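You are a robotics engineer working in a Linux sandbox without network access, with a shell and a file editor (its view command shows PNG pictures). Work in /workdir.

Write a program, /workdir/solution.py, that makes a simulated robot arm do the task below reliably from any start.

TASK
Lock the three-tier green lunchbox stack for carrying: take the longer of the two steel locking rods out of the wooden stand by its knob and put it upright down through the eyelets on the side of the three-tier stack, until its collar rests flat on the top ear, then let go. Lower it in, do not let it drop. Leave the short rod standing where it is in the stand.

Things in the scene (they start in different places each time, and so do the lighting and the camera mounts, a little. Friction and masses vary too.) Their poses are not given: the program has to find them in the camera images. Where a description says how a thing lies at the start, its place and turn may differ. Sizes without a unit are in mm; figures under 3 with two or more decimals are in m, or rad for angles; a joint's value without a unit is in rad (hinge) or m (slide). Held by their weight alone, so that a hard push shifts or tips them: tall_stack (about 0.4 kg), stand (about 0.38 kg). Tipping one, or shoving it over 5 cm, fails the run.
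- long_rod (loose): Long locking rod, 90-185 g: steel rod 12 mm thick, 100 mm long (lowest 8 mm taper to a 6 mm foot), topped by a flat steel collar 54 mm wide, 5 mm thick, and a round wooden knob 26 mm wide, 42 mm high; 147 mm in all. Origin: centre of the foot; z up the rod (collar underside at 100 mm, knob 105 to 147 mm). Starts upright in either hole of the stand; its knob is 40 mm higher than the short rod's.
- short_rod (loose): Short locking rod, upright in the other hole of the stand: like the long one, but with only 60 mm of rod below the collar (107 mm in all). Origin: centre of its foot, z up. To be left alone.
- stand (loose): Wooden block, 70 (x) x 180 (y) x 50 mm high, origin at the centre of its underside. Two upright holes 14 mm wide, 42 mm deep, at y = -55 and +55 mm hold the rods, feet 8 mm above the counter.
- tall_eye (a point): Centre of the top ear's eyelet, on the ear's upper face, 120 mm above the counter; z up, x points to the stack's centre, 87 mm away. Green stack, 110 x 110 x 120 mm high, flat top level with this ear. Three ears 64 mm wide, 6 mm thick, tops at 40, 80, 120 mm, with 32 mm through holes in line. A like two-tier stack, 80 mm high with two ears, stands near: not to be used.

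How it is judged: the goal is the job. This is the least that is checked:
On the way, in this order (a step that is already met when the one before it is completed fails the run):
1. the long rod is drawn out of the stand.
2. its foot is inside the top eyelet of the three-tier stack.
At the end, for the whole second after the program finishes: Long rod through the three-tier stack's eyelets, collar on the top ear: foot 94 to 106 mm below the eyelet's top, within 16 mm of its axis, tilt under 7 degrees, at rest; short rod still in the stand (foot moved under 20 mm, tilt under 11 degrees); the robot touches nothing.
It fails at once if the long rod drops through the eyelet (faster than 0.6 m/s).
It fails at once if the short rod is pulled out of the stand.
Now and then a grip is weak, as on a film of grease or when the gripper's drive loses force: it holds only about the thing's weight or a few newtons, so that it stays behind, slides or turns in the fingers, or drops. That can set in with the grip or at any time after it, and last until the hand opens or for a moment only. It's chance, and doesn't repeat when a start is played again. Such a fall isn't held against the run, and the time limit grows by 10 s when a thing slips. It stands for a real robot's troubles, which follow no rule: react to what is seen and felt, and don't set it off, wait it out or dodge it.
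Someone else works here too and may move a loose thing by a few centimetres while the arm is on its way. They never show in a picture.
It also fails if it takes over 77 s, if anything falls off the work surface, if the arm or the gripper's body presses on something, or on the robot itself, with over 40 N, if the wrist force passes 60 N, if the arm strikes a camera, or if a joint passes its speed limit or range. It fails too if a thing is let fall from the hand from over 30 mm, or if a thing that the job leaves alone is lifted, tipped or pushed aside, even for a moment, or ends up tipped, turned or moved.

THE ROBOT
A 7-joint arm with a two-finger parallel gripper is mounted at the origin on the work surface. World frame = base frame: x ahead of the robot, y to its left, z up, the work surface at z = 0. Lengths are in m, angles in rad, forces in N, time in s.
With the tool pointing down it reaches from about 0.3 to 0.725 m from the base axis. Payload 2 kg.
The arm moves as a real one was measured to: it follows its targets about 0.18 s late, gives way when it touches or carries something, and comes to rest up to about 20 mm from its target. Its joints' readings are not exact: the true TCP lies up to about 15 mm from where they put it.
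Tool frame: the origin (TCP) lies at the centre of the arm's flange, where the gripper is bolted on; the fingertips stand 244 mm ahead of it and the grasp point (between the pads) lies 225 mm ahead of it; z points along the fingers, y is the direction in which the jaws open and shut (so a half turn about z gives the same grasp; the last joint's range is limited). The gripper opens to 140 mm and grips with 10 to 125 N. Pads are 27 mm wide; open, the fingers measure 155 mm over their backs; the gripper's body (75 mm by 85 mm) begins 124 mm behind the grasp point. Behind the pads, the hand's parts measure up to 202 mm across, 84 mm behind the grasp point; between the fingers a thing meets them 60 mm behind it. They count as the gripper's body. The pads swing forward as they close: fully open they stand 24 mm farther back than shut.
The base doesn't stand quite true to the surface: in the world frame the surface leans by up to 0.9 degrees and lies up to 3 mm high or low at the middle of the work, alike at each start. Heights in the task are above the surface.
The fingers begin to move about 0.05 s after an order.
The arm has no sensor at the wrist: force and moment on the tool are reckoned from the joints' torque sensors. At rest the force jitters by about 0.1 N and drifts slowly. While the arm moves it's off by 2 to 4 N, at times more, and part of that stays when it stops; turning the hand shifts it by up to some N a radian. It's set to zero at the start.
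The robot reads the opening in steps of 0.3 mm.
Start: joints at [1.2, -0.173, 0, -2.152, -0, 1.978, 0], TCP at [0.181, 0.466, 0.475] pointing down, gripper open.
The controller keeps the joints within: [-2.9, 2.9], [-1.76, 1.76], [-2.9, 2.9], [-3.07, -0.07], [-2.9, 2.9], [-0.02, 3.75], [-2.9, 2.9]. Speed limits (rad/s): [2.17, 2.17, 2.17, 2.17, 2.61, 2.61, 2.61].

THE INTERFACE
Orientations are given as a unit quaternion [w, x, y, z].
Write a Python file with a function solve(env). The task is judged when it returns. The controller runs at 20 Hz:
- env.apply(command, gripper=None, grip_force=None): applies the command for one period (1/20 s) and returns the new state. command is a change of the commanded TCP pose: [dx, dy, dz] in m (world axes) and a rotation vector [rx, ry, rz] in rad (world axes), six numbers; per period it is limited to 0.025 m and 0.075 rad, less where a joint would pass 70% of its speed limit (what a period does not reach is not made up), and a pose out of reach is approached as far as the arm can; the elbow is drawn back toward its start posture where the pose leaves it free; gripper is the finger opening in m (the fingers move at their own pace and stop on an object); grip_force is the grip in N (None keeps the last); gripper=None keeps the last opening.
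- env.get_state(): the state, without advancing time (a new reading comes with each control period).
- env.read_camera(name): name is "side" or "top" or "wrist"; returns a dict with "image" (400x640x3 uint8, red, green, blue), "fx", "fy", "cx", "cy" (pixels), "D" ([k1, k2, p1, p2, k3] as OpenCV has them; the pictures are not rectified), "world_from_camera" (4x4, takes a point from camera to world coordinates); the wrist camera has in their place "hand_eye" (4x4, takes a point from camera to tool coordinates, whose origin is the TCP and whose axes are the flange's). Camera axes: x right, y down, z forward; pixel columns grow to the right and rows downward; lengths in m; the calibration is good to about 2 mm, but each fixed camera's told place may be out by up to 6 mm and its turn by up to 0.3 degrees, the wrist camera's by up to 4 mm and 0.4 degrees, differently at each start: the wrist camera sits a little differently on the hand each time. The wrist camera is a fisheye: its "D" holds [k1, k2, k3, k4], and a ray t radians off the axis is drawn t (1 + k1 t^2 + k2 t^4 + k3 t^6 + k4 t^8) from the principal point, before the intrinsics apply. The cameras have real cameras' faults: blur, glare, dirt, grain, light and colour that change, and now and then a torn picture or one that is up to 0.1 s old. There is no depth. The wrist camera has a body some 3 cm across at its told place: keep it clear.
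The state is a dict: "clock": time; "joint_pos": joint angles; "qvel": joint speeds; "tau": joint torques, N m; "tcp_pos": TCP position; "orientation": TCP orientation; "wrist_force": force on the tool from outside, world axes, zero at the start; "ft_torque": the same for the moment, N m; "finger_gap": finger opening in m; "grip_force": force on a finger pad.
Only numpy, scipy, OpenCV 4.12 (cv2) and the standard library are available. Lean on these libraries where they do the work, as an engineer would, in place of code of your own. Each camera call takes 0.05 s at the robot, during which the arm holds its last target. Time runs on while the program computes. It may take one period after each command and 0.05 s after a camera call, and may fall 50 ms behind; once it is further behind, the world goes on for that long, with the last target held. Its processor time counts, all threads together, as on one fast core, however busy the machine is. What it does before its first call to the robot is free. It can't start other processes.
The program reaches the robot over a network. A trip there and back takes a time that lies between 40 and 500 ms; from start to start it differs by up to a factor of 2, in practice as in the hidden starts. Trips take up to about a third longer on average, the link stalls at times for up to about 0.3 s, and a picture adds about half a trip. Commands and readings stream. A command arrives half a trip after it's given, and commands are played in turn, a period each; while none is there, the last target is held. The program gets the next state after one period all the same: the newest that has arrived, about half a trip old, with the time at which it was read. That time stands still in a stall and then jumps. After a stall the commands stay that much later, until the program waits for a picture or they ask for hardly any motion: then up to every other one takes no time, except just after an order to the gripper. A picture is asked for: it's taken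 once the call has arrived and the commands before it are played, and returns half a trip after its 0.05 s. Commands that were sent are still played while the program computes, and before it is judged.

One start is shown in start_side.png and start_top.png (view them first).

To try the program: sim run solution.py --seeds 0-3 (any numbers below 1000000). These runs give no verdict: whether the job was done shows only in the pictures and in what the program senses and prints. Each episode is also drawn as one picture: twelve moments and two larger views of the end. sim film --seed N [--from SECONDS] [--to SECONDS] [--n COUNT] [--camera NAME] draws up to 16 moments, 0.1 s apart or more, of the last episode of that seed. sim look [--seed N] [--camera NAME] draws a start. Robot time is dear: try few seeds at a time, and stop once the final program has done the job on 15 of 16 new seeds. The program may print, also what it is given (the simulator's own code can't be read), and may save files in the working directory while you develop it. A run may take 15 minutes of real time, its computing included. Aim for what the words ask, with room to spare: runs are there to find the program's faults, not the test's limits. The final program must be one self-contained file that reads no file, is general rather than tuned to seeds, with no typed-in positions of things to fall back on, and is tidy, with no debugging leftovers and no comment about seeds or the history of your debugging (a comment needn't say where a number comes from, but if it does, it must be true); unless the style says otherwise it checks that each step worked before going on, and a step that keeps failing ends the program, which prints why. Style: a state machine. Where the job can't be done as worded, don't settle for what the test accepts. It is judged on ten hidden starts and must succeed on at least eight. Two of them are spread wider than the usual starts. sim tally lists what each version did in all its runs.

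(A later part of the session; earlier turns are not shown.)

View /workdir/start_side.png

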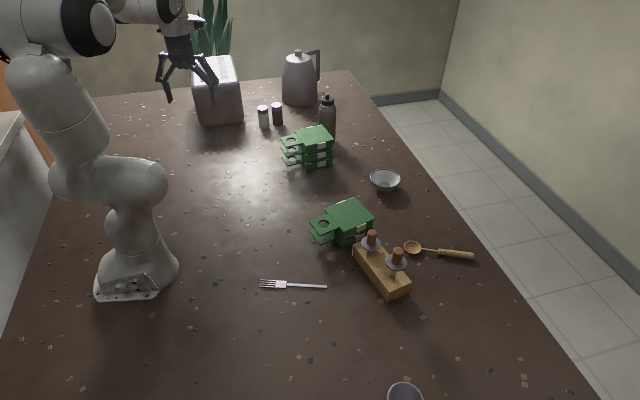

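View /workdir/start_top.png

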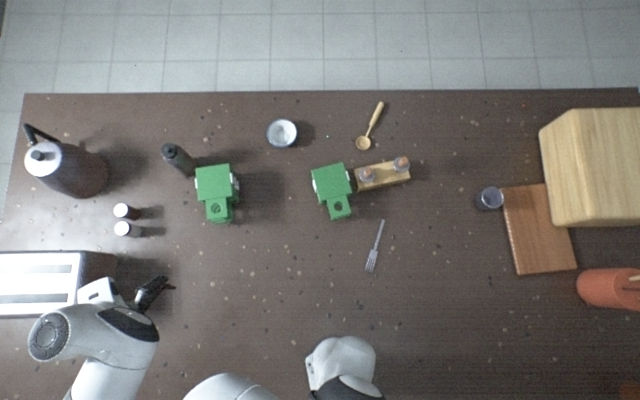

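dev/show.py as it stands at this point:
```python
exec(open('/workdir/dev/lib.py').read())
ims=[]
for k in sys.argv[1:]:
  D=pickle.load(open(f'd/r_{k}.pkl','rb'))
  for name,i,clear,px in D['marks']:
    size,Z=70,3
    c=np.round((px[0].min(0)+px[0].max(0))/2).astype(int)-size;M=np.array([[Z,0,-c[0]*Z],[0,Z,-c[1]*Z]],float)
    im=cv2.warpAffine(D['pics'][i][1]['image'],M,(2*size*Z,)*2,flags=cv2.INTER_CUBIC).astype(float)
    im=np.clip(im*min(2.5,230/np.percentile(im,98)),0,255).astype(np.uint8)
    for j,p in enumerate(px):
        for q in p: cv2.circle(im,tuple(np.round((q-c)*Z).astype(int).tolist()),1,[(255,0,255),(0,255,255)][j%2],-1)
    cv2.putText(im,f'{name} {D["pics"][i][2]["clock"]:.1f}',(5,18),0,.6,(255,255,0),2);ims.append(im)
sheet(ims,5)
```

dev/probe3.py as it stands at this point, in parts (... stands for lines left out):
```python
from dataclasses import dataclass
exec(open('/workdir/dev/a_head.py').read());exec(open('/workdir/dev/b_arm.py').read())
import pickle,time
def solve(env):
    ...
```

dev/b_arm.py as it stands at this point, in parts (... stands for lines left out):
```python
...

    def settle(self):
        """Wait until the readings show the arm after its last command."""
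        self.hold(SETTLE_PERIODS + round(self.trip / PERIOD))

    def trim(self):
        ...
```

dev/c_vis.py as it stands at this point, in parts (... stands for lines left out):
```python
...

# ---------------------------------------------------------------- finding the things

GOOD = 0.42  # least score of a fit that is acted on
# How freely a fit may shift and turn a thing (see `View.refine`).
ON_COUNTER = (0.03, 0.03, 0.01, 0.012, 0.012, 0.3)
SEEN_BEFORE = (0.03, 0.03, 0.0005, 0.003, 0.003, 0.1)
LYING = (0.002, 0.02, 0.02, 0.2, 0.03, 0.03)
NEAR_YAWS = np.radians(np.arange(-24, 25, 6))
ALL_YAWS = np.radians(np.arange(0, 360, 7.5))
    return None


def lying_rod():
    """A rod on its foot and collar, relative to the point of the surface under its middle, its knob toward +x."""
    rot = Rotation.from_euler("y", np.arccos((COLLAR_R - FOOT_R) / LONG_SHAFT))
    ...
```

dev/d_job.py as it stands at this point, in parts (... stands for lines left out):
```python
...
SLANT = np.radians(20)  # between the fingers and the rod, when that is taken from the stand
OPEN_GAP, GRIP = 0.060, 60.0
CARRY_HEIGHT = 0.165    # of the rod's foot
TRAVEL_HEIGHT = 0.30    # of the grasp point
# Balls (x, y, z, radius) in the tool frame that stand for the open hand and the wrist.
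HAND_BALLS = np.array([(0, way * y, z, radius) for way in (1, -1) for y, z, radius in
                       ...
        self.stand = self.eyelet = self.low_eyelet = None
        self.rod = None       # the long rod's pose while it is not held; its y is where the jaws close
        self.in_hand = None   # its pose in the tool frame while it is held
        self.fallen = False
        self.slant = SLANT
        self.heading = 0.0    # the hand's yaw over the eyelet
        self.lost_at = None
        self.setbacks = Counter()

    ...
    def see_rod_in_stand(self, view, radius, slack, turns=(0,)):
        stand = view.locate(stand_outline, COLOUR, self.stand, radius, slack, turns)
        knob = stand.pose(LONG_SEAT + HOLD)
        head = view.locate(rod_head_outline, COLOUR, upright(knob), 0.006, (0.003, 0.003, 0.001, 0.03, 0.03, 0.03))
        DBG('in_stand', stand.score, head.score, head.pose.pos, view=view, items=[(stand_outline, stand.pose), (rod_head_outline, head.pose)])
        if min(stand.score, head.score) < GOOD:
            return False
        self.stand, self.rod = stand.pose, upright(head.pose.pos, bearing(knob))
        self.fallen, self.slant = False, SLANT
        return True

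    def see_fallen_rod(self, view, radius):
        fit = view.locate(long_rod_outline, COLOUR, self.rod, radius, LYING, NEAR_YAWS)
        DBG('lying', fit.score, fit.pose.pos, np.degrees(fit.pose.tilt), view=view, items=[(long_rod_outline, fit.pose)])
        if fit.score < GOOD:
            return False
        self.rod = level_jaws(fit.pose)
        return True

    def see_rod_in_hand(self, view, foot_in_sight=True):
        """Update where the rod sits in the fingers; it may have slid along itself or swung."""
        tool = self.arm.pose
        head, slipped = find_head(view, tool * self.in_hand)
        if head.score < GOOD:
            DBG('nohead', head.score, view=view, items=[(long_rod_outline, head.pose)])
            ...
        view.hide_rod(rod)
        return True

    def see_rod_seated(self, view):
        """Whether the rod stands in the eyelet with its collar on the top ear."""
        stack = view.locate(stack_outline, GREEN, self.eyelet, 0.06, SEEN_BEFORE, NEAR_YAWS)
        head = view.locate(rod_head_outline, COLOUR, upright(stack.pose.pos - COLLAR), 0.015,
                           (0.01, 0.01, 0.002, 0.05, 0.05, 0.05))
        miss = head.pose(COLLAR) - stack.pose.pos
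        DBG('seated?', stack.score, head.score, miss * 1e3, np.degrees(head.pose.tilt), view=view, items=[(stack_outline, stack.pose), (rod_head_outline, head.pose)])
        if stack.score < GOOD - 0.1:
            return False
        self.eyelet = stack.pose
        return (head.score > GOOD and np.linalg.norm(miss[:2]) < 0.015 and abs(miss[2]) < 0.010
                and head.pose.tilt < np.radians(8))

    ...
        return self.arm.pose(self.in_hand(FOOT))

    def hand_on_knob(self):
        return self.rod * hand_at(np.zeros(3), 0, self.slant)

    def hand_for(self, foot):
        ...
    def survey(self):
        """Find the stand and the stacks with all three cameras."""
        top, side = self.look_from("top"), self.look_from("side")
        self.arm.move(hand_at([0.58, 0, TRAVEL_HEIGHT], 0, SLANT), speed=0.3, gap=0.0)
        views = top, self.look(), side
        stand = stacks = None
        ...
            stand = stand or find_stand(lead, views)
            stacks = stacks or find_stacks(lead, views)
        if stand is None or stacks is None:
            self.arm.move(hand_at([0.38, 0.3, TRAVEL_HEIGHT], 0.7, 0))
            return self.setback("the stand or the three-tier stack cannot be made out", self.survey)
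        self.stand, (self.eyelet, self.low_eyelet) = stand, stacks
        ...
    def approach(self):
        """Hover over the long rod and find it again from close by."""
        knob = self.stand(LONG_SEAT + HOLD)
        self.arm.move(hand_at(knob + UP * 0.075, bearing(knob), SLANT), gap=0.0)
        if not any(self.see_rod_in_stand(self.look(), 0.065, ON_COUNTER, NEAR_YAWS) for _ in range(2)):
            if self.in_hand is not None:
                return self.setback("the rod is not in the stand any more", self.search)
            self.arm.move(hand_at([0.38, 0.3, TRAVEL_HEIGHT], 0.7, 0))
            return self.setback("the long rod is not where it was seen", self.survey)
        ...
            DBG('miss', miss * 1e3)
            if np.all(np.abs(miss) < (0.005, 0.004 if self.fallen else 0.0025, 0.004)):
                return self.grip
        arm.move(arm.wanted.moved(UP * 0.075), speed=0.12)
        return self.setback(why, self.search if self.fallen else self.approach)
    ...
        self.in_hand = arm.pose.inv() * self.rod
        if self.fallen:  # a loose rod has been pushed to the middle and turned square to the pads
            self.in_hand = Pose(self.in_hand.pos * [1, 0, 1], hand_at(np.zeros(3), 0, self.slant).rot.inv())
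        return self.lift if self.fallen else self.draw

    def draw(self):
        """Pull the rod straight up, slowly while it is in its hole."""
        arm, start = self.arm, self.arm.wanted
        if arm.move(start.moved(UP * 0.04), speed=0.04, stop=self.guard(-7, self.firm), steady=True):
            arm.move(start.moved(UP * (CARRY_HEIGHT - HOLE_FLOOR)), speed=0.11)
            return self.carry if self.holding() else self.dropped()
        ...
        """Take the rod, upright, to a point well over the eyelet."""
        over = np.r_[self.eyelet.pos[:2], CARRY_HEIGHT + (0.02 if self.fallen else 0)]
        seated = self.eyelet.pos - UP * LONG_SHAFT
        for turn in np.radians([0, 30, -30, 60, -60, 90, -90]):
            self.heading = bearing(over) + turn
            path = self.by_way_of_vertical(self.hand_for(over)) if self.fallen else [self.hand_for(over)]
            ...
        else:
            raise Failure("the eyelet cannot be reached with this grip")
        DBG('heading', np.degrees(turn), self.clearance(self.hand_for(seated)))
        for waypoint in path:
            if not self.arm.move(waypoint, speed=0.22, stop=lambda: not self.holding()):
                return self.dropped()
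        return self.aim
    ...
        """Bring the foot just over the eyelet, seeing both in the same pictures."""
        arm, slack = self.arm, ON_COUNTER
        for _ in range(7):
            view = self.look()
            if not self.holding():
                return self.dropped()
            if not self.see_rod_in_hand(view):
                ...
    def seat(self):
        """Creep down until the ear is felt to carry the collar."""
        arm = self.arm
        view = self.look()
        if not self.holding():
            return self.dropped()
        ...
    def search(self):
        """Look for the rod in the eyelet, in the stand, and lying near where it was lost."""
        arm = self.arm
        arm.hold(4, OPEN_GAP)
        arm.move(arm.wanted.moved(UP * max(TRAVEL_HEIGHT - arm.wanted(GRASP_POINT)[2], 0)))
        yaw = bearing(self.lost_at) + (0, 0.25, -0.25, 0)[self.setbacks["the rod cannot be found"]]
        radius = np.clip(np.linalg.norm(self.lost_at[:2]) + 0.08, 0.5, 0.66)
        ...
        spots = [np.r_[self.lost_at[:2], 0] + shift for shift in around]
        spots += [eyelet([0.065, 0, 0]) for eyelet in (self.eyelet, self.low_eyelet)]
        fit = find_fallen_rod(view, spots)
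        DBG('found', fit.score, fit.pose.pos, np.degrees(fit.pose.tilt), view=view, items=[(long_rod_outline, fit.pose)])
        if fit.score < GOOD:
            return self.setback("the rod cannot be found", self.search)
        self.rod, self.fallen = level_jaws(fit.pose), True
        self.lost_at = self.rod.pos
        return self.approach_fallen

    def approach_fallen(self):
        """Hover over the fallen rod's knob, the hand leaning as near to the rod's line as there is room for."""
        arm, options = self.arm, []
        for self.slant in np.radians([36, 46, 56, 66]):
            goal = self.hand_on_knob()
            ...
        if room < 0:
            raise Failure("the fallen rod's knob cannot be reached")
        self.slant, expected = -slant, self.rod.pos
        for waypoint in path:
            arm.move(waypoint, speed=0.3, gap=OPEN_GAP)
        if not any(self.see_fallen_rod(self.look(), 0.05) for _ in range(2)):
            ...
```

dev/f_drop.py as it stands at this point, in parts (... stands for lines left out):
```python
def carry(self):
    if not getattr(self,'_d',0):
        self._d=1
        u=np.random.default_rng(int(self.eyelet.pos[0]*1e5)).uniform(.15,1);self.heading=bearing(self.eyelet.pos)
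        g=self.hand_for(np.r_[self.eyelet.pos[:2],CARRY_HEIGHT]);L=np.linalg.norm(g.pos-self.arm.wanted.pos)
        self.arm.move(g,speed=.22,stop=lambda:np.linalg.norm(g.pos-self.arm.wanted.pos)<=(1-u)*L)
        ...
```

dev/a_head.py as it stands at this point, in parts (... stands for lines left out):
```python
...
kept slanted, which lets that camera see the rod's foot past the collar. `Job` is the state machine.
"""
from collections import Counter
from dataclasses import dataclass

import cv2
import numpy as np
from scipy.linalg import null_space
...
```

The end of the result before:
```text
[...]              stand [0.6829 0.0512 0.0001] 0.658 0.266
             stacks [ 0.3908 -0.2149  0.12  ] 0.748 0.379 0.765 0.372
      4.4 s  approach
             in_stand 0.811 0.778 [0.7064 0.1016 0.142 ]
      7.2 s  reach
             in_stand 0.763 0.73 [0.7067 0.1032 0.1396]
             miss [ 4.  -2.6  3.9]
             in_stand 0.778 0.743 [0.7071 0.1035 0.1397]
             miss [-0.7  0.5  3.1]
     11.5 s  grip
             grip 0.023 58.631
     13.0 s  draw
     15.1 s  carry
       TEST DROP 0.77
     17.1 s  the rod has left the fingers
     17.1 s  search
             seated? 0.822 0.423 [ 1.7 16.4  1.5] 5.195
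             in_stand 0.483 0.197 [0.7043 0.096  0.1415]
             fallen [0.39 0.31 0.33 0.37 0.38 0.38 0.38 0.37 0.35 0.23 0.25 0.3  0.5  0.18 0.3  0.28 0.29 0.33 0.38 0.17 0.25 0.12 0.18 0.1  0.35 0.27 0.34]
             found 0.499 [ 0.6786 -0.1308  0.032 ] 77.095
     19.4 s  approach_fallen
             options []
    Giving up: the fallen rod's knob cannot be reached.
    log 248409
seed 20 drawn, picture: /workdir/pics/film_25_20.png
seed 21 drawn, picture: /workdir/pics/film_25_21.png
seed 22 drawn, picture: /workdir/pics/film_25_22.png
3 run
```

```bash
cd /workdir; python3 dev/show.py 275875 248409
```

View /workdir/d/m.png

View /workdir/pics/film_25_22.png

View /workdir/pics/film_25_20.png

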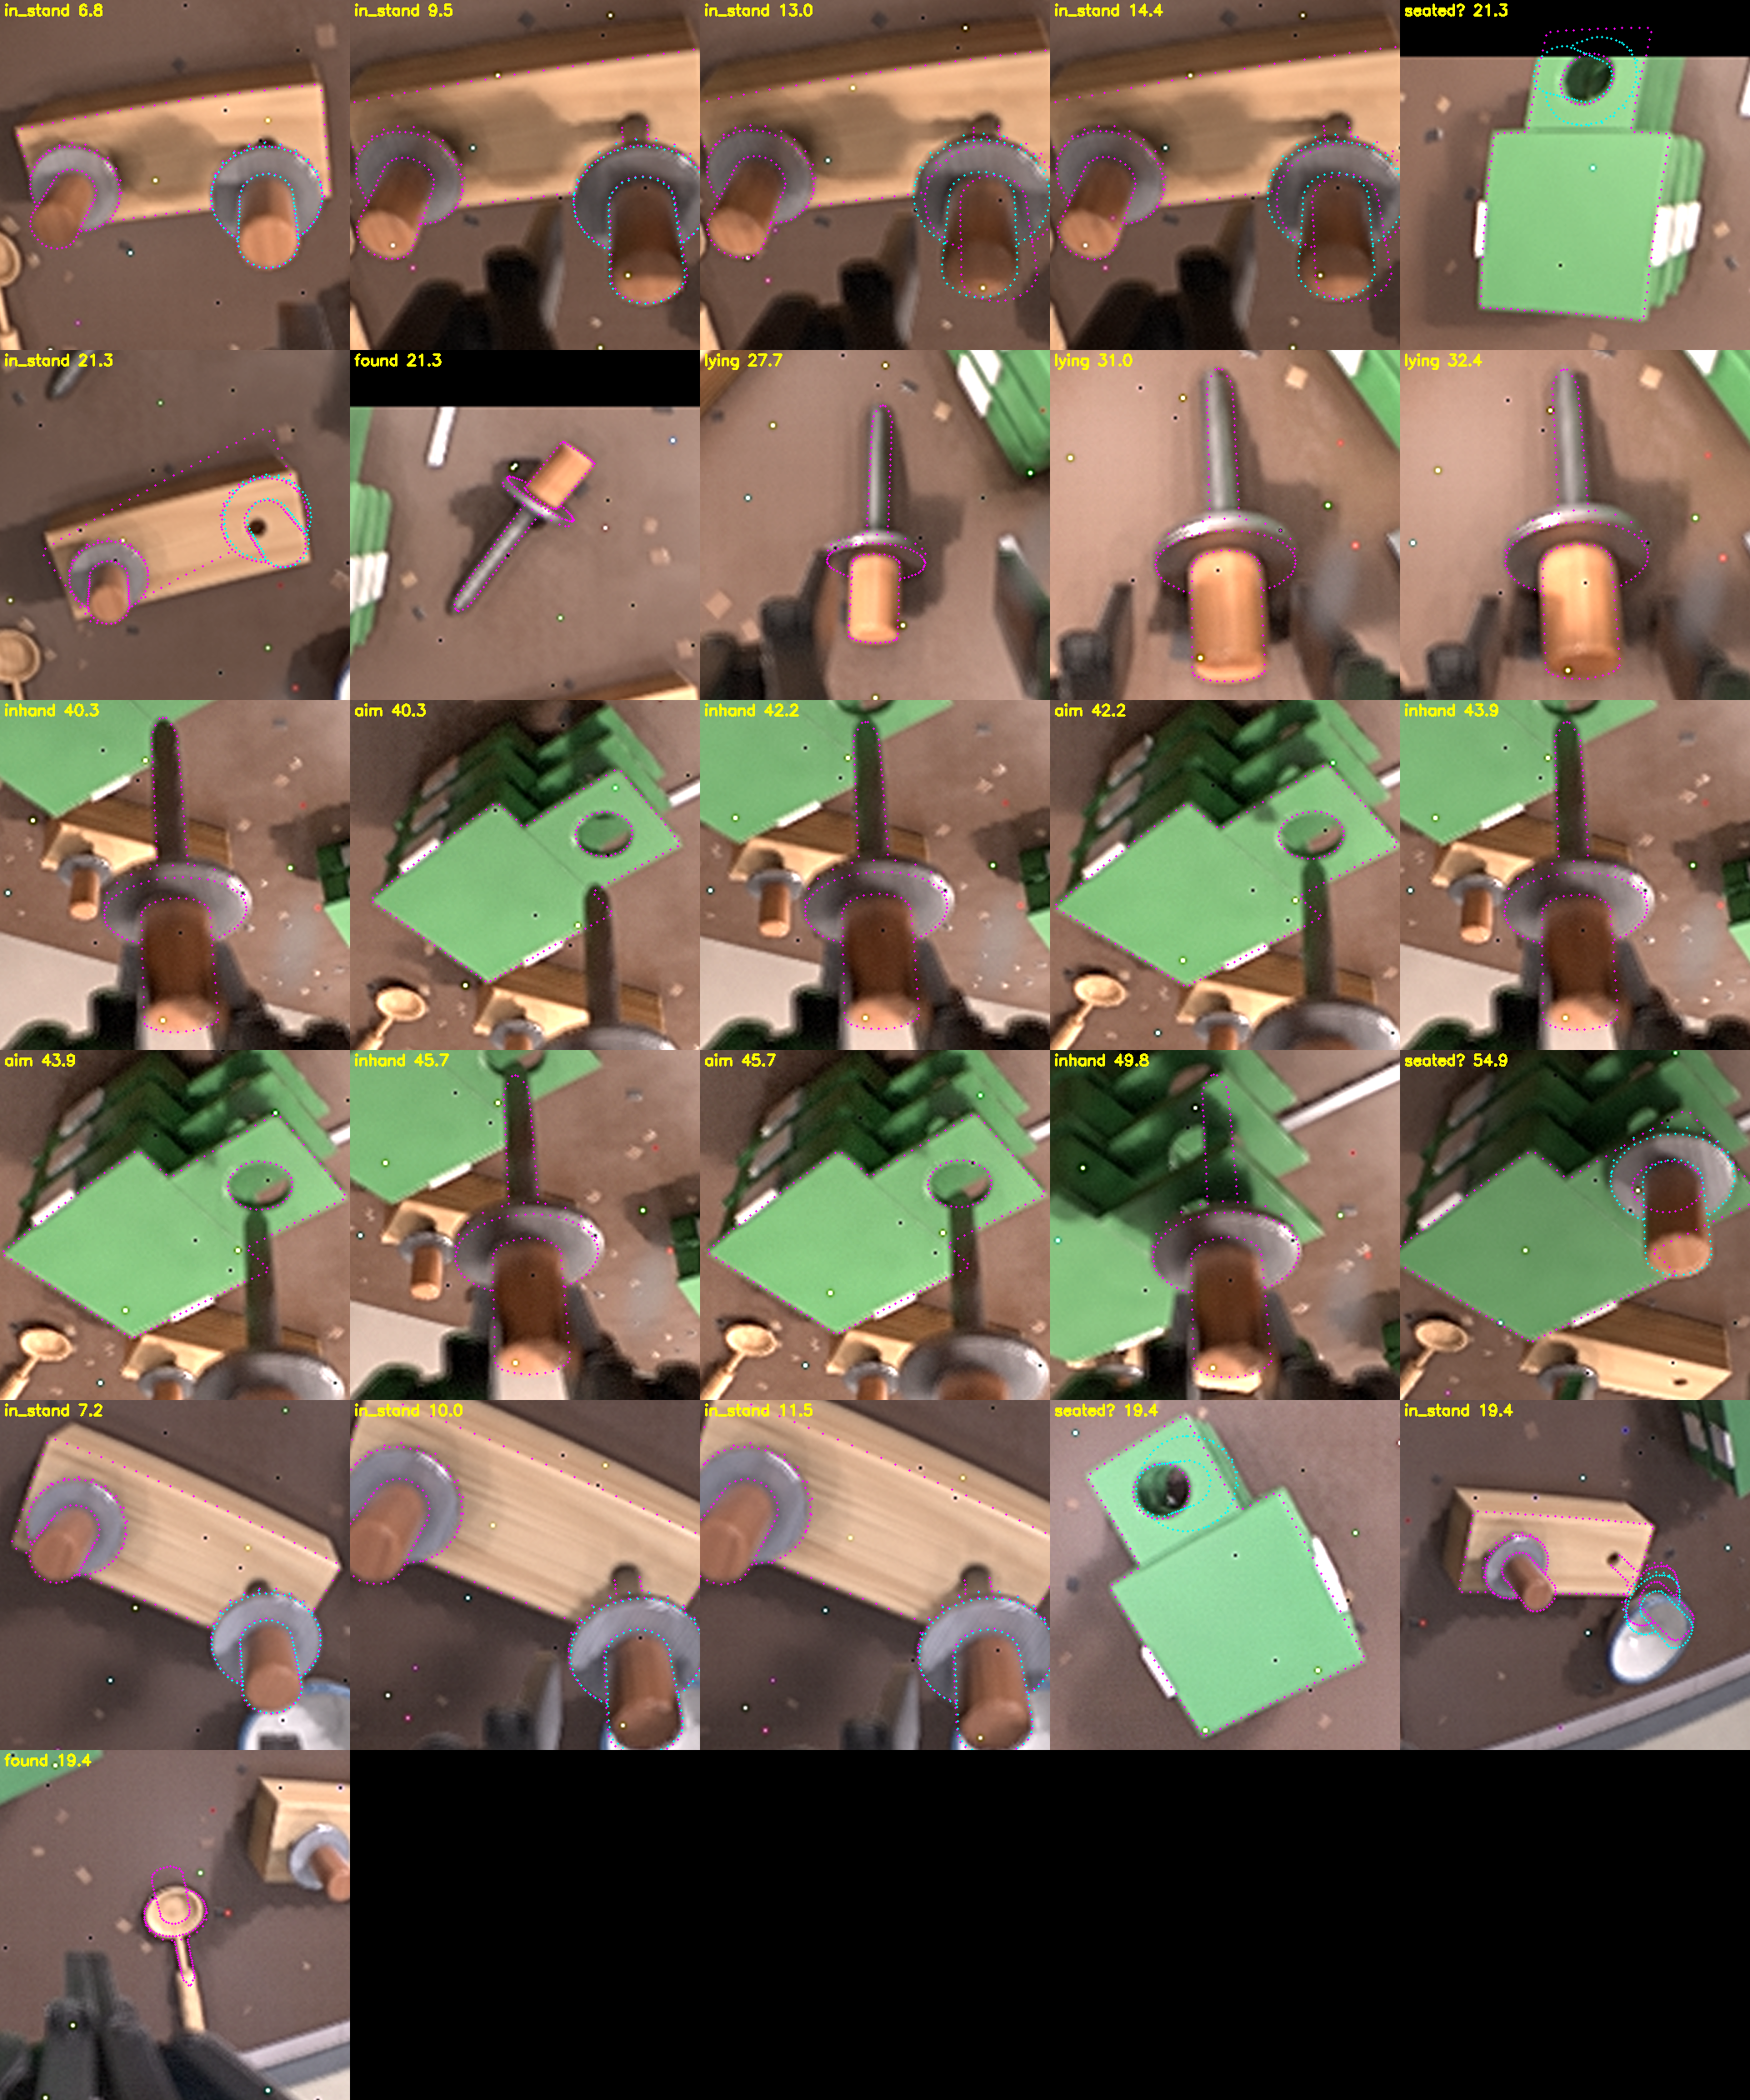

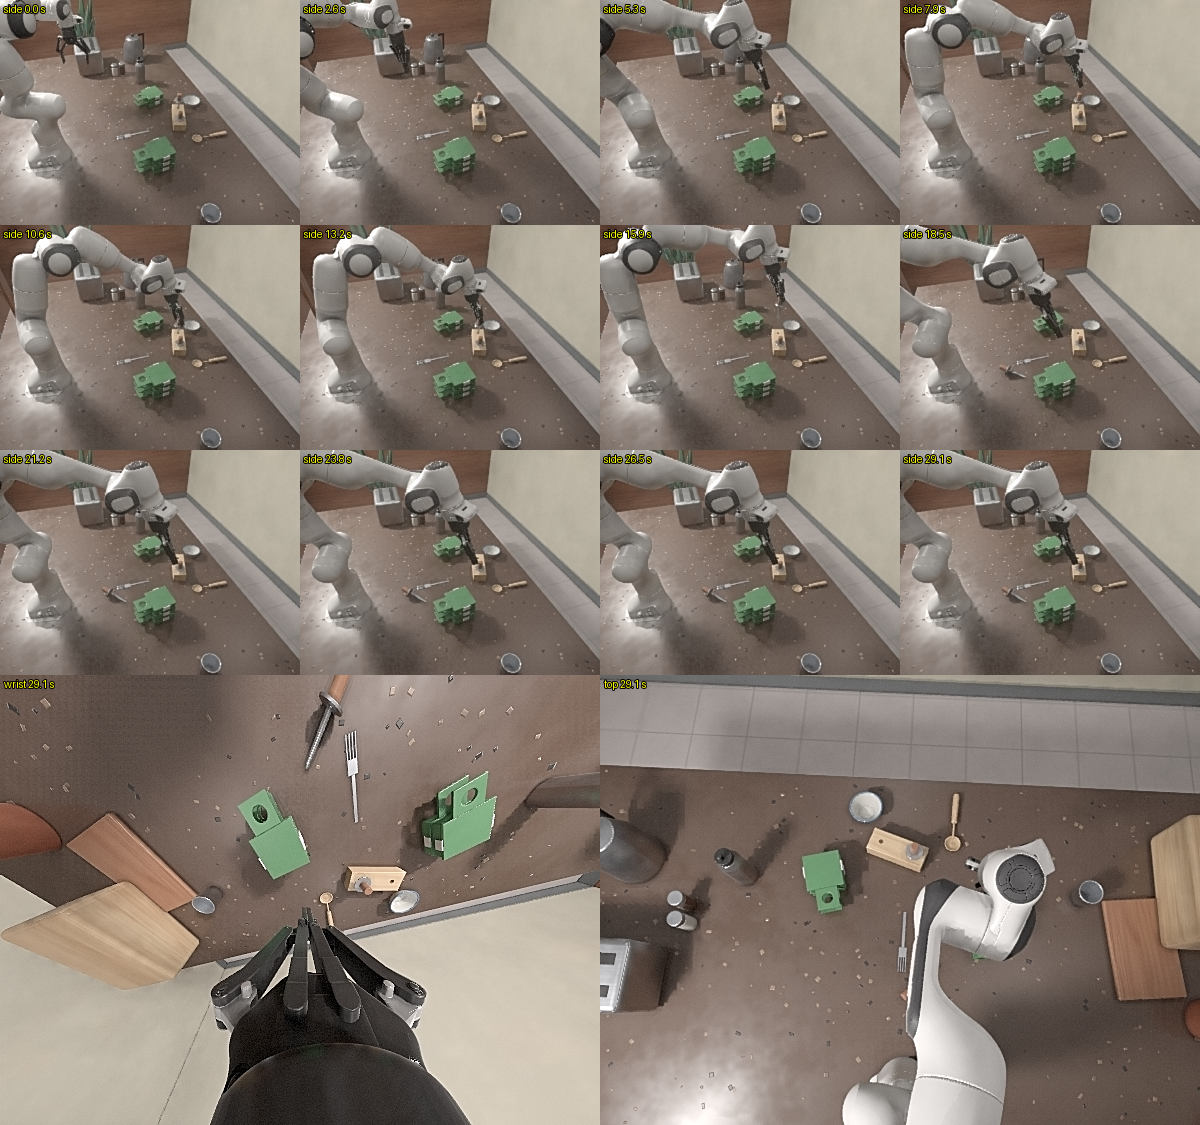

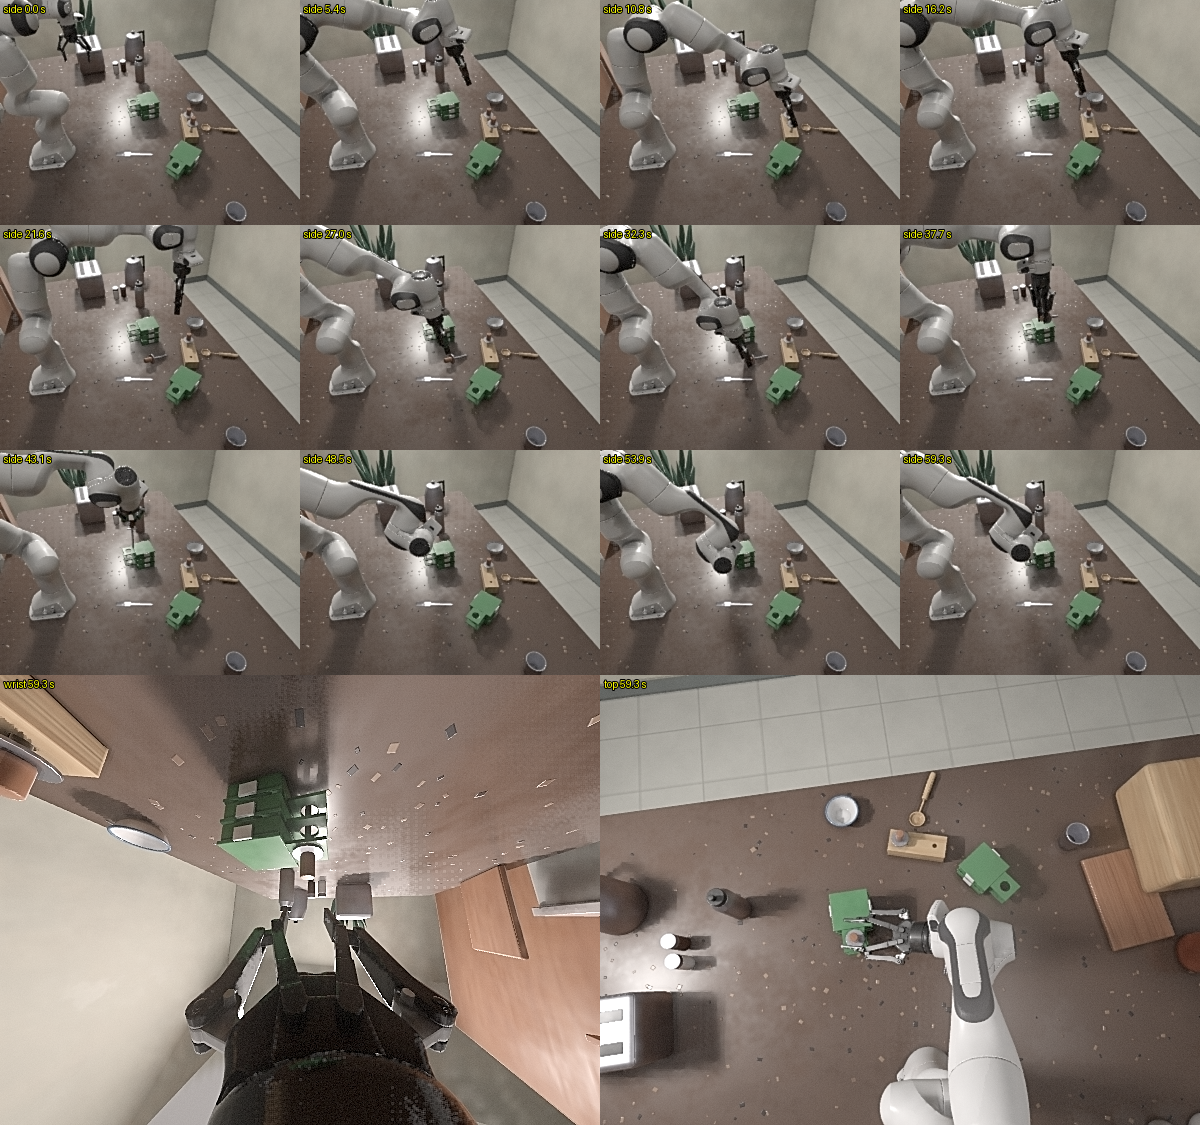

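```bash
cd /workdir; python3 - <<'E'
def sub(s,a,b):
    assert a in s,a
    return s.replace(a,b)
s=open('dev/b_arm.py').read()
s=sub(s,"        self.hold(SETTLE_PERIODS + round(self.trip / PERIOD))","""        until = self.clock + self.trip + SETTLE_PERIODS * PERIOD
        while self.clock < until:
            self.hold(1)""")
s=sub(s,"-2.82]","-2.85]");s=sub(s," 2.82]"," 2.85]")
open('dev/b_arm.py','w').write(s)

s=open('dev/c_vis.py').read()
a=s.index("def lying_rod");b=s.index("def swung")
s=s[:a]+'''def knob_contrast(view, rod):
    """How much redder the picture is where the rod's knob should be than where its collar should be."""
    eye = rod.inv()(view.camera.pos)
    knob = polyline([-UP * 0.018, UP * 0.008], 0.002)[:, :3]
    collar = arc(COLLAR_R - 0.004, COLLAR[2] + COLLAR_H / 2, bearing(eye), 4.0)[:, :3]
    colours = (view.sample(view.image, view.project(rod(points))[None])[0] for points in (knob, collar))
    wood, steel = (np.median((rgb[:, 0] - rgb[:, 2]) / (rgb.sum(axis=1) + 1)) for rgb in colours)
    return wood - steel


def is_rod(view, fit):
    return fit.score > GOOD and knob_contrast(view, fit.pose) > 0.04


def lying_rod():
    """A rod on its collar and the top of its taper, relative to the surface under its middle."""
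    rise = np.arctan2(COLLAR_R - SHAFT_R, LONG_SHAFT - TAPER)
    foot = np.array([-0.08, 0, SHAFT_R * np.cos(rise) - TAPER * np.sin(rise)])
    return Pose(foot, Rotation.from_euler("y", np.pi / 2 - rise)) * upright(HOLD)


def find_fallen_rod(view, spots):
    """The best fit of a rod that lies near one of `spots`, which are tried in turn; or None."""
    best = None
    for spot in spots:
        if not view.sample(view.clear, view.project(spot[None])[None]).any():
            continue
        fit = sweep(view, long_rod_outline, COLOUR, spot, lying_rod(), LYING)
        DBG('fallen', spot, fit.score, knob_contrast(view, fit.pose))
        if is_rod(view, fit) and (best is None or fit.score > best.score):
            best = fit
            if best.score > 0.52:
                break
    return best


'''+s[b:]
s=sub(s,"LYING = (0.002, 0.02, 0.02, 0.2, 0.03, 0.03)","LYING = (0.0007, 0.02, 0.02, 0.2, 0.006, 0.03)")
open('dev/c_vis.py','w').write(s)

s=open('dev/d_job.py').read()
s=sub(s,"upright(knob), 0.006,","upright(knob), 0.009,")
s=sub(s,"head.score, head.pose.pos, view","head.score, knob_contrast(view, head.pose), head.pose.pos, view")
s=sub(s,"if min(stand.score, head.score) < GOOD:","if stand.score < FAIR or not is_rod(view, head):")
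s=sub(s,"upright(head.pose.pos, bearing(knob))\n        self.fallen, self.slant = False, SLANT","upright(head.pose.pos, self.stand_heading)\n        self.fallen, self.slant, self.skew = False, SLANT, 0.0")
s=sub(s,"DBG('lying', fit.score,","DBG('lying', fit.score, knob_contrast(view, fit.pose),")
s=sub(s,"        if fit.score < GOOD:\n            return False\n        self.rod = level","        if not is_rod(view, fit):\n            return False\n        self.rod = level")
a=s.index("        head, slipped = find_head");b=s.index("    def see_rod_seated")
s=s[:a]+'''        head, slipped = find_head(view, tool * self.as_gripped)
        if head.score < FAIR:
            DBG('nohead', head.score, view=view, items=[(long_rod_outline, head.pose)])
            return False
        if slipped:
            self.say("the rod has shifted in the fingers")
            self.in_hand = tool.inv() * head.pose
        if foot_in_sight:
            # Seen from the side, as a fallen rod is, the foot's place says little about a swing.
            foot = find_foot(view, head.pose, np.radians(20 if slipped else 3 if self.fallen else 10))
            if foot.score > 0.55:
                self.in_hand = tool.inv() * foot.pose
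        if slipped:
            self.as_gripped = self.in_hand
        DBG('inhand', head.score, foot.score if foot_in_sight else 0, self.in_hand.pos * 1e3, self.in_hand(FOOT) * 1e3, self.arm.state['grip_force'], view=view, items=[(long_rod_outline, tool * self.in_hand)])
        view.hide_rod(tool * self.in_hand)
        return True

'''+s[b:]
s=sub(s,"stack.score, head.score, miss","stack.score, head.score, knob_contrast(view, head.pose), miss")
s=sub(s,"stack.score < GOOD - 0.1","stack.score < FAIR")
s=sub(s,"return (head.score > GOOD and","return (is_rod(view, head) and")
s=sub(s,"        return self.rod * hand_at(np.zeros(3), 0, self.slant)","        return self.rod.moved([0, 0, 0, 0, 0, self.skew]) * hand_at(np.zeros(3), 0, self.slant)")
s=sub(s,"""        self.fallen = False
        self.slant = SLANT
        self.heading = 0.0    # the hand's yaw over the eyelet
""","""        self.as_gripped = None  # the same as it was when the fingers closed, or after its last slip
        self.fallen = False
        self.slant, self.skew = SLANT, 0.0  # of the fingers against the rod, in and across the pads' plane
        self.stand_heading = self.eyelet_heading = 0.0  # the hand's yaw at those places
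""")
s=s.replace("self.heading","self.eyelet_heading")
s=sub(s,"for turn in np.radians([0, 30, -30, 60, -60, 90, -90]):","for turn in HEADINGS:")
s=sub(s,"# Balls","HEADINGS = np.radians([0, 30, -30, 60, -60, 90, -90])  # from straight away from the base, best first\n# Balls")
s=sub(s,"""        self.arm.move(hand_at(knob + UP * 0.075, bearing(knob), SLANT), gap=0.0)
""","""        for turn in HEADINGS:
            self.stand_heading = bearing(knob) + turn
            goal = hand_at(knob, self.stand_heading, SLANT)
            if self.arm.can_follow([goal.moved(UP * HOVER), goal]):
                break
        else:
            raise Failure("the long rod is out of reach")
        self.arm.move(goal.moved(UP * HOVER), gap=0.0)
""")
s=s.replace("UP * 0.075","UP * HOVER").replace("TRAVEL_HEIGHT = 0.30 ","HOVER = 0.075           # of the grasp point over the knob\nTRAVEL_HEIGHT = 0.30 ")
s=sub(s,"hand_at([0.58, 0, TRAVEL_HEIGHT], 0, SLANT), speed=0.3","SURVEY_POSE, speed=0.3")
s=s.replace("hand_at([0.38, 0.3, TRAVEL_HEIGHT], 0.7, 0)","ASIDE_POSE")
s=sub(s,"# Balls","SURVEY_POSE = hand_at([0.58, 0, 0.32], 0, 0.2)\nASIDE_POSE = hand_at([0.25, 0.4, 0.32], 1.0, 0)  # out of the fixed cameras' way\n# Balls")
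s=sub(s,"        return self.lift if self.fallen","        self.as_gripped = self.in_hand\n        return self.lift if self.fallen")
s=sub(s,"self.guard(-7","self.guard(-6")
a=s.index("        arm.hold(4, OPEN_GAP)\n        arm.move(arm.wanted.moved(UP * max");b=s.index("        view = self.look()\n        if self.see_rod_seated")
s=s[:a]+'''        arm.move(arm.wanted.moved(UP * max(TRAVEL_HEIGHT - arm.wanted(GRASP_POINT)[2], 0)), gap=OPEN_GAP)
        turn, out = ((0, 0.08), (0.3, 0.16), (-0.3, 0.16), (0, -0.05))[self.setbacks["the rod cannot be found"]]
        yaw, radius = bearing(self.lost_at) + turn, np.clip(np.linalg.norm(self.lost_at[:2]) + out, 0.42, 0.66)
        lookout = hand_at([radius * np.cos(yaw), radius * np.sin(yaw), 0.34], yaw, 0.1)
        for waypoint in self.by_way_of_vertical(lookout) if self.fallen else [lookout]:
            arm.move(waypoint, gap=0.0)
'''+s[b:]
s=sub(s,"""        DBG('found', fit.score, fit.pose.pos, np.degrees(fit.pose.tilt), view=view, items=[(long_rod_outline, fit.pose)])
        if fit.score < GOOD:
            return self.setback("the rod cannot be found", self.search)
""","""        if fit is None:
            return self.setback("the rod cannot be found", self.search)
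        DBG('found', fit.score, fit.pose.pos, np.degrees(fit.pose.tilt), view=view, items=[(long_rod_outline, fit.pose)])
""")
a=s.index("        arm, options = self.arm, []");b=s.index("        for waypoint in path:\n            arm.move(waypoint, speed=0.3")
s=s[:a]+'''        arm, expected = self.arm, self.rod.pos
        for room, self.skew, self.slant in product((0.008, 0.0), np.radians([0, 10, -10, 20, -20]),
                                                   np.radians([36, 46, 56, 66, 76])):
            goal = self.hand_on_knob()
            path = self.by_way_of_vertical(goal.moved(UP * 0.11))
            if self.clearance(goal) > room and arm.can_follow(path + [goal]):
                break
        else:
            raise Failure("the fallen rod's knob cannot be reached")
        DBG('option', np.degrees(self.skew), np.degrees(self.slant), self.clearance(goal))
'''+s[b:]
open('dev/d_job.py','w').write(s)
s=open('dev/c_vis.py').read()
s=sub(s,"GOOD = 0.42  # least score of a fit that is acted on","GOOD, FAIR = 0.42, 0.33  # least score of a fit that is acted on: by itself, and with other evidence")
open('dev/c_vis.py','w').write(s)
s=open('dev/a_head.py').read()
s=sub(s,"import dataclass\n","import dataclass\nfrom itertools import product\n")
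open('dev/a_head.py','w').write(s)
E
sed -i 's/self.heading/self.eyelet_heading/' dev/f_drop.py; bash dev/godrop.sh 22-27 | grep -v drawn
```

```text
seed 22: ran (19.56 s, 1.37 s of it while the program computed)
  peaks (forces smoothed over 0.04 s; joint_speed as a share of its limit): {'wrist_N': 2.61, 'joint_speed': 0.56}
  printed:
      0.0 s  survey
             stand [0.6829 0.0512 0.0001] 0.62 0.281
             stacks [ 0.3908 -0.2149  0.12  ] 0.746 0.389 0.764 0.38
      4.4 s  approach
             in_stand 0.815 0.805 0.214 [0.7074 0.1017 0.1417]
      7.3 s  reach
             in_stand 0.792 0.745 0.25 [0.706  0.1027 0.1405]
             miss [-4.9 -2.3  3.2]
     10.0 s  grip
             grip 0.023 58.848
     11.5 s  draw
     13.6 s  carry
       TEST DROP 0.77
     15.6 s  the rod has left the fingers
     15.6 s  search
             seated? 0.891 0.473 0.094 [ 8.9 10.5  1.3] 5.542
     17.9 s  done: the long rod rests in the three-tier stack's eyelets
    log 248409
seed 23: ran (19.12 s, 2.11 s of it while the program computed)
  peaks (forces smoothed over 0.04 s; joint_speed as a share of its limit): {'wrist_N': 2.53, 'joint_speed': 0.57}
  printed:
      0.0 s  survey
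             stand [ 0.6491 -0.2837  0.    ] 0.684 0.323
             stacks [0.4901 0.2392 0.12  ] 0.774 0.583 0.829 0.519
      3.8 s  approach
             in_stand 0.835 0.82 0.136 [ 0.6736 -0.2326  0.1505]
      6.7 s  reach
             in_stand 0.817 0.806 0.228 [ 0.6735 -0.2319  0.1478]
             miss [ 1.8 -1.6  0.2]
      9.1 s  grip
             grip 0.023 58.685
     10.4 s  draw
     12.5 s  carry
       TEST DROP 0.81
     14.8 s  the rod has left the fingers
     14.8 s  search
             seated? 0.859 0.484 0.026 [  0.7 -12.6   0.3] 4.706
             in_stand 0.454 0.09 0.001 [ 0.6949 -0.2504  0.1503]
             fallen [0.5172 0.1628 0.    ] 0.382 -0.089
             fallen [0.4122 0.1628 0.    ] 0.649 0.063
             found 0.649 [0.4135 0.073  0.034 ] 77.255
     16.8 s  approach_fallen
    Giving up: the fallen rod's knob cannot be reached.
    log 267026
seed 24: ran (66.96 s, 5.28 s of it while the program computed)
  peaks (forces smoothed over 0.04 s; joint_speed as a share of its limit): {'wrist_N': 34.6, 'joint_speed': 0.59}
  printed:
      0.0 s  survey
             stand [ 0.5102 -0.1272  0.    ] 0.76 0.374
             stacks [0.4232 0.2132 0.12  ] 0.72 0.616 0.824 0.445
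      4.4 s  approach
             in_stand 0.801 0.804 0.131 [ 0.5286 -0.1902  0.1401]
      7.4 s  reach
             in_stand 0.763 0.822 0.222 [ 0.5278 -0.1885  0.1404]
             miss [-0.6 -1.4  0.3]
     10.3 s  grip
             grip 0.023 58.768
     11.8 s  draw
     13.9 s  carry
       TEST DROP 0.19
     15.1 s  the rod has left the fingers
     15.1 s  search
             seated? 0.432 0.127 0.001 [ -4.9 -13.    0.3] 1.976
             in_stand 0.577 0.347 -0.003 [ 0.5291 -0.2004  0.14  ]
             fallen [ 0.5131 -0.1138  0.    ] 0.397 0.044
             fallen [ 0.4081 -0.1138  0.    ] 0.385 0.007
             fallen [ 0.5131 -0.2188  0.    ] 0.43 -0.035
             fallen [ 0.5131 -0.0088  0.    ] 0.4 0.04
             fallen [ 0.6181 -0.1138  0.    ] 0.645 0.168
             found 0.645 [ 0.6014 -0.0734  0.0336] 76.913
     17.3 s  approach_fallen
             option -10.0 76.0 0.0
             lying 0.698 0.155 [ 0.6043 -0.0655  0.0335] 77.275
     24.0 s  reach
     26.5 s  the fingers met something on the way down
     26.5 s  search
             seated? 0.473 0.27 -0.0 [ -5.3 -11.   -1.4] 2.626
             in_stand 0.539 0.275 -0.0 [ 0.5224 -0.198   0.1403]
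             fallen [ 0.6014 -0.0734  0.    ] 0.646 0.138
             found 0.646 [ 0.6006 -0.072   0.0339] 76.933
     31.7 s  approach_fallen
             option -10.0 76.0 0.0
             lying 0.688 0.166 [ 0.6042 -0.0651  0.0334] 77.303
     37.2 s  reach
     39.5 s  the fingers met something on the way down
     39.5 s  search
             seated? 0.495 0.281 -0.001 [ -5.1 -10.7  -1.5] 2.591
             in_stand 0.554 0.291 -0.002 [ 0.5229 -0.1974  0.1401]
             fallen [ 0.6006 -0.072   0.    ] 0.616 0.144
             found 0.616 [ 0.5997 -0.0712  0.0335] 76.855
     44.8 s  approach_fallen
             option -20.0 66.0 0.002
             lying 0.663 0.164 [ 0.6059 -0.0669  0.0329] 76.955
     50.1 s  reach
     52.4 s  the fingers met something on the way down
     52.4 s  search
             seated? 0.536 0.278 -0.001 [ -4.7 -10.4  -2. ] 3.501
             in_stand 0.582 0.296 -0.003 [ 0.5226 -0.1971  0.1402]
             fallen [ 0.5997 -0.0712  0.    ] 0.586 0.16
             found 0.586 [ 0.5995 -0.0699  0.0336] 77.13
     57.6 s  approach_fallen
             option -20.0 66.0 0.001
             lying 0.652 0.159 [ 0.6059 -0.0668  0.0332] 77.003
     62.9 s  reach
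     65.2 s  the fingers met something on the way down
    Giving up: the fingers met something on the way down.
    log 266083
seed 25: ran (66.49 s, 12.07 s of it while the program computed)
  peaks (forces smoothed over 0.04 s; joint_speed as a share of its limit): {'wrist_N': 2.59, 'joint_speed': 0.51}
  printed:
      0.0 s  survey
             stand [0.4954 0.15   0.0001] 0.719 0.303
             stacks [ 0.3689 -0.3527  0.12  ] 0.744 0.43 0.837 0.523
      3.8 s  approach
             in_stand 0.784 0.805 0.179 [0.4916 0.1974 0.1417]
      7.1 s  reach
             in_stand 0.764 0.765 0.221 [0.4907 0.2009 0.1419]
             miss [ 1.7 -4.6 -0.4]
             in_stand 0.774 0.793 0.217 [0.491  0.2011 0.1415]
             miss [-0.0975 -0.8888  0.7713]
     10.4 s  grip
             grip 0.023 58.816
     11.7 s  draw
     13.8 s  carry
       TEST DROP 0.34
     15.4 s  the rod has left the fingers
     15.4 s  search
             seated? 0.773 0.183 0.06 [-0.6 14.8 -1. ] 2.337
             in_stand 0.467 0.128 -0.019 [0.473  0.1779 0.142 ]
             fallen [ 0.4462 -0.0021  0.    ] 0.434 -0.026
             fallen [ 0.3412 -0.0021  0.    ] 0.301 -0.049
             fallen [ 0.4462 -0.1071  0.    ] 0.647 0.165
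             found 0.647 [ 0.3995 -0.1515  0.034 ] 77.025
     17.4 s  approach_fallen
             option 0.0 36.0 0.04
             lying 0.495 0.004 [ 0.391  -0.1434  0.0337] 76.871
             lying 0.527 0.011 [ 0.389  -0.143   0.0339] 76.974
     24.5 s  the fallen rod is not where it was seen
     24.5 s  search
             seated? 0.799 0.258 0.006 [0.5 6.5 0.7] 0.588
             in_stand 0.424 0.007 -0.003 [0.4884 0.1907 0.1418]
             fallen [ 0.3995 -0.1515  0.    ] 0.648 0.113
             found 0.648 [ 0.3936 -0.1495  0.034 ] 77.109
     29.6 s  approach_fallen
             option 0.0 36.0 0.039
             lying 0.519 0.002 [ 0.39   -0.1415  0.0338] 76.961
             lying 0.52 0.021 [ 0.3898 -0.1424  0.0336] 77.134
     35.7 s  the fallen rod is not where it was seen
     35.7 s  search
             seated? 0.79 0.263 0.01 [0.3 6.4 0.5] 0.756
             in_stand 0.417 0.052 -0.002 [0.4723 0.1994 0.1421]
             fallen [ 0.3936 -0.1495  0.    ] 0.586 0.107
             found 0.586 [ 0.394  -0.1491  0.0343] 77.252
     40.9 s  approach_fallen
             option 0.0 36.0 0.038
             lying 0.505 -0.004 [ 0.3897 -0.1419  0.034 ] 77.183
             lying 0.519 0.017 [ 0.3886 -0.1426  0.0341] 77.193
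     46.9 s  the fallen rod is not where it was seen
     46.9 s  search
             seated? 0.815 0.3 0.014 [-0.1  6.3  0.6] 0.603
             in_stand 0.428 0.052 -0.001 [0.4817 0.1978 0.1422]
             fallen [ 0.394  -0.1491  0.    ] 0.517 0.113
             fallen [ 0.289  -0.1491  0.    ] 0.308 0.011
             fallen [ 0.394  -0.2541  0.    ] 0.224 -0.022
             fallen [ 0.394  -0.0441  0.    ] 0.517 0.113
             fallen [ 0.499  -0.1491  0.    ] 0.3 0.006
             fallen [ 0.289  -0.2541  0.    ] 0.127 0.0
             fallen [ 0.289  -0.0441  0.    ] 0.374 0.087
             fallen [ 0.499  -0.2541  0.    ] 0.251 -0.002
             fallen [ 0.499  -0.0441  0.    ] 0.4 0.047
             fallen [ 0.184  -0.1491  0.    ] 0.118 -0.003
             fallen [ 0.394  -0.3591  0.    ] 0.317 -0.01
             fallen [0.394  0.0609 0.    ] 0.266 -0.043
             fallen [ 0.604  -0.1491  0.    ] 0.303 0.004
             fallen [ 0.184  -0.2541  0.    ] 0.075 0.008
             fallen [ 0.184  -0.0441  0.    ] 0.174 0.002
             fallen [ 0.289  -0.3591  0.    ] 0.261 0.083
             fallen [0.289  0.0609 0.    ] 0.156 0.001
             fallen [ 0.499  -0.3591  0.    ] 0.317 -0.01
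             fallen [0.499  0.0609 0.    ] 0.33 0.08
             fallen [ 0.604  -0.0441  0.    ] 0.344 -0.0
             fallen [ 0.184  -0.3591  0.    ] 0.053 -0.001
             fallen [0.184  0.0609 0.    ] 0.131 0.005
             fallen [0.604  0.0609 0.    ] 0.296 0.029
             fallen [ 0.431  -0.3747  0.1234] 0.304 -0.014
             fallen [ 0.5426 -0.0524  0.08  ] 0.406 0.046
             found 0.517 [ 0.3945 -0.1461  0.0337] 77.157
     52.1 s  approach_fallen
             option 0.0 36.0 0.038
             lying 0.55 0.006 [ 0.3901 -0.1416  0.0335] 77.156
             lying 0.52 0.007 [ 0.3893 -0.1424  0.0337] 77.167
     64.9 s  the fallen rod is not where it was seen
    Giving up: the fallen rod is not where it was seen.
    log 251779
seed 26: ran (62.48 s, 9.56 s of it while the program computed)
  peaks (forces smoothed over 0.04 s; joint_speed as a share of its limit): {'wrist_N': 2.98, 'joint_speed': 0.7}
  printed:
      0.0 s  survey
             stand [0.6205 0.2798 0.    ] 0.645 0.207
             stacks [0.6151 0.0175 0.12  ] 0.699 0.473 0.769 0.517
      4.5 s  approach
             in_stand 0.799 0.794 0.156 [0.6422 0.3332 0.1437]
      8.6 s  reach
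             in_stand 0.724 0.631 0.105 [0.6389 0.3338 0.1434]
             miss [ 0.6 -3.6 -2.6]
             in_stand 0.732 0.663 0.126 [0.6388 0.3338 0.1433]
             miss [-1.9 -1.7  2.7]
     12.5 s  grip
             grip 0.023 58.687
     14.0 s  draw
     16.1 s  carry
       TEST DROP 0.53
     17.4 s  the rod has left the fingers
     17.4 s  search
             seated? 0.828 0.295 -0.029 [-4.5  4.9  1.1] 4.782
             in_stand 0.451 0.043 -0.03 [0.6384 0.3198 0.1437]
             fallen [0.6361 0.1807 0.    ] 0.445 -0.026
             fallen [0.5311 0.1807 0.    ] 0.481 0.137
             fallen [0.6361 0.0757 0.    ] 0.291 -0.004
             fallen [0.6361 0.2857 0.    ] 0.427 -0.022
             fallen [0.7411 0.1807 0.    ] 0.285 0.028
             fallen [0.5311 0.0757 0.    ] 0.463 0.139
             fallen [0.5311 0.2857 0.    ] 0.318 0.018
             fallen [0.7411 0.0757 0.    ] 0.326 -0.031
             fallen [0.7411 0.2857 0.    ] 0.349 -0.021
             fallen [0.4261 0.1807 0.    ] 0.072 -0.0
             fallen [ 0.6361 -0.0293  0.    ] 0.273 -0.001
             fallen [0.6361 0.3907 0.    ] 0.325 0.02
             fallen [0.4261 0.0757 0.    ] 0.227 0.086
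             fallen [0.4261 0.2857 0.    ] 0.07 -0.003
             fallen [ 0.5311 -0.0293  0.    ] 0.217 -0.036
             fallen [0.5311 0.3907 0.    ] 0.212 0.016
             fallen [ 0.7411 -0.0293  0.    ] 0.275 -0.001
             fallen [0.7411 0.3907 0.    ] 0.262 0.001
             fallen [0.8461 0.0757 0.    ] 0.288 0.013
             fallen [ 0.4261 -0.0293  0.    ] 0.107 0.066
             fallen [0.4261 0.3907 0.    ] 0.099 0.001
             fallen [ 0.8461 -0.0293  0.    ] 0.267 0.002
             fallen [0.6961 0.0102 0.1208] 0.296 -0.103
             fallen [ 0.5009 -0.279   0.08  ] 0.314 0.003
             found 0.481 [0.5172 0.0995 0.0328] 77.332
     19.5 s  approach_fallen
             option 0.0 46.0 0.055
             lying 0.511 0.126 [0.503  0.105  0.0324] 77.468
     33.1 s  reach
             lying 0.456 0.128 [0.505  0.1046 0.0319] 77.501
             miss [2.5 1.  3.3]
     36.0 s  grip
             grip 0.023 58.692
     37.5 s  lift
     38.8 s  carry
             heading 0.0 0.02
     43.8 s  aim
             inhand 0.564 0.925 [  2.1   1.1 228.6] [-94.2   1.7 323.3] 58.556
             aim 0.904 [ 0.628  -0.0036  0.1219] [ 7.   2.9 52.7] 0.85
             inhand 0.569 0.548 [  2.1   1.1 228.6] [-94.2   1.7 323.3] 58.645
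             aim 0.878 [0.6276 0.0071 0.1218] [ -2.2 -12.   13.4] 0.507
             inhand 0.565 1.074 [  1.8   0.8 228.5] [-93.7   1.9 323.9] 58.597
             aim 0.895 [0.6269 0.0075 0.1217] [ 3.4 -3.  23.1] 1.19
             inhand 0.562 0.712 [  1.9   0.8 228.2] [-92.7   2.  324.5] 58.661
             aim 0.863 [0.6273 0.0068 0.1217] [-0.5  1.2 16.5] 0.122
     50.4 s  insert
     53.2 s  seat
             inhand 0.534 0 [  1.9   0.8 228.2] [-92.7   2.  324.5] 58.658
             seat [  3.5   0.6 -98. ] 0.677 3.754
             seat [  5.8   0.3 -98.1] 2.705 6.5
     58.1 s  let_go
             seated? 0.688 0.809 0.125 [ 6.  -1.3  0.2] 1.23
     60.8 s  done: the long rod rests in the three-tier stack's eyelets
    log 280766
seed 27: ran (56.84 s, 4.26 s of it while the program computed)
  peaks (forces smoothed over 0.04 s; joint_speed as a share of its limit): {'wrist_N': 2.82, 'joint_speed': 0.6}; upsets: ['tall_stack was moved 32 mm at 40.6 s']
  printed:
      0.0 s  survey
             stand [ 0.6443 -0.1209 -0.    ] 0.752 0.264
             stacks [0.4238 0.1651 0.12  ] 0.816 0.576 0.665 0.376
      4.3 s  approach
             in_stand 0.853 0.852 0.203 [ 0.6407 -0.1802  0.1431]
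      7.2 s  reach
             in_stand 0.824 0.823 0.226 [ 0.6406 -0.1781  0.1432]
             miss [-5.5 -2.7  3.4]
             in_stand 0.801 0.762 0.237 [ 0.6405 -0.179   0.1433]
             miss [-2.1  1.4  1.7]
     11.3 s  grip
             grip 0.023 58.698
     12.8 s  draw
     14.9 s  carry
       TEST DROP 0.5
     16.4 s  the rod has left the fingers
     16.4 s  search
             seated? 0.865 0.323 0.002 [ 8.7 -8.7 -0.3] 2.219
             in_stand 0.516 0.102 0.007 [ 0.6338 -0.1811  0.1444]
             fallen [0.5372 0.0041 0.    ] 0.273 0.003
             fallen [0.4322 0.0041 0.    ] 0.233 0.007
             fallen [ 0.5372 -0.1009  0.    ] 0.686 0.142
             found 0.686 [ 0.4844 -0.1716  0.0333] 76.904
     18.6 s  approach_fallen
             option 0.0 36.0 0.068
             lying 0.665 0.086 [ 0.4821 -0.1631  0.0322] 76.812
     24.9 s  reach
             lying 0.614 0.053 [ 0.4824 -0.1608  0.031 ] 76.615
             miss [6.5 1.8 8. ]
             lying 0.6 0.067 [ 0.4822 -0.1611  0.0302] 76.557
             miss [2.8 3.4 0.5]
     29.5 s  grip
             grip 0.023 59.165
     31.0 s  lift
     32.3 s  carry
             heading 60.0 0.016
     38.2 s  aim
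     39.3 s  the rod has shifted in the fingers
             inhand 0.666 1.173 [  1.2  -0.9 221.5] [-73.7  -0.3 333.8] 59.13
             aim 0.877 [0.418  0.1623 0.1132] [ -4.2 -12.7  70. ] 1.811
             inhand 0.606 0.716 [  2.   -1.1 221.6] [-73.9   0.1 333.2] 59.203
             aim 0.872 [0.3931 0.182  0.1143] [ 26.5 -19.4  14.4] 0.719
             inhand 0.58 0.947 [  2.3  -1.1 221.7] [-74.6  -0.5 332.7] 59.137
             aim 0.853 [0.3921 0.1815 0.1144] [ 3.3  3.5 20.9] 0.206
             inhand 0.586 0.969 [  1.3  -1.  221.1] [-71.7  -0.4 334.7] 59.14
             aim 0.844 [0.3921 0.1813 0.1147] [-1.2  4.8 17.6] 2.01
             inhand 0.565 0.913 [  1.   -0.9 220.9] [-71.   -0.4 335.1] 59.2
             aim 0.852 [0.3923 0.1811 0.1149] [ 0.   2.9 18.8] 1.231
     46.2 s  insert
     49.1 s  seat
             inhand 0.53 0 [  1.   -0.9 220.9] [-71.   -0.4 335.1] 59.208
             seat [  1.7  -6.  -95.2] 1.59 6.427
     52.5 s  let_go
             seated? 0.641 0.765 0.084 [ 2.4 -6.6  3.1] 1.474
     55.2 s  done: the long rod rests in the three-tier stack's eyelets
    log 255149
6 run
```

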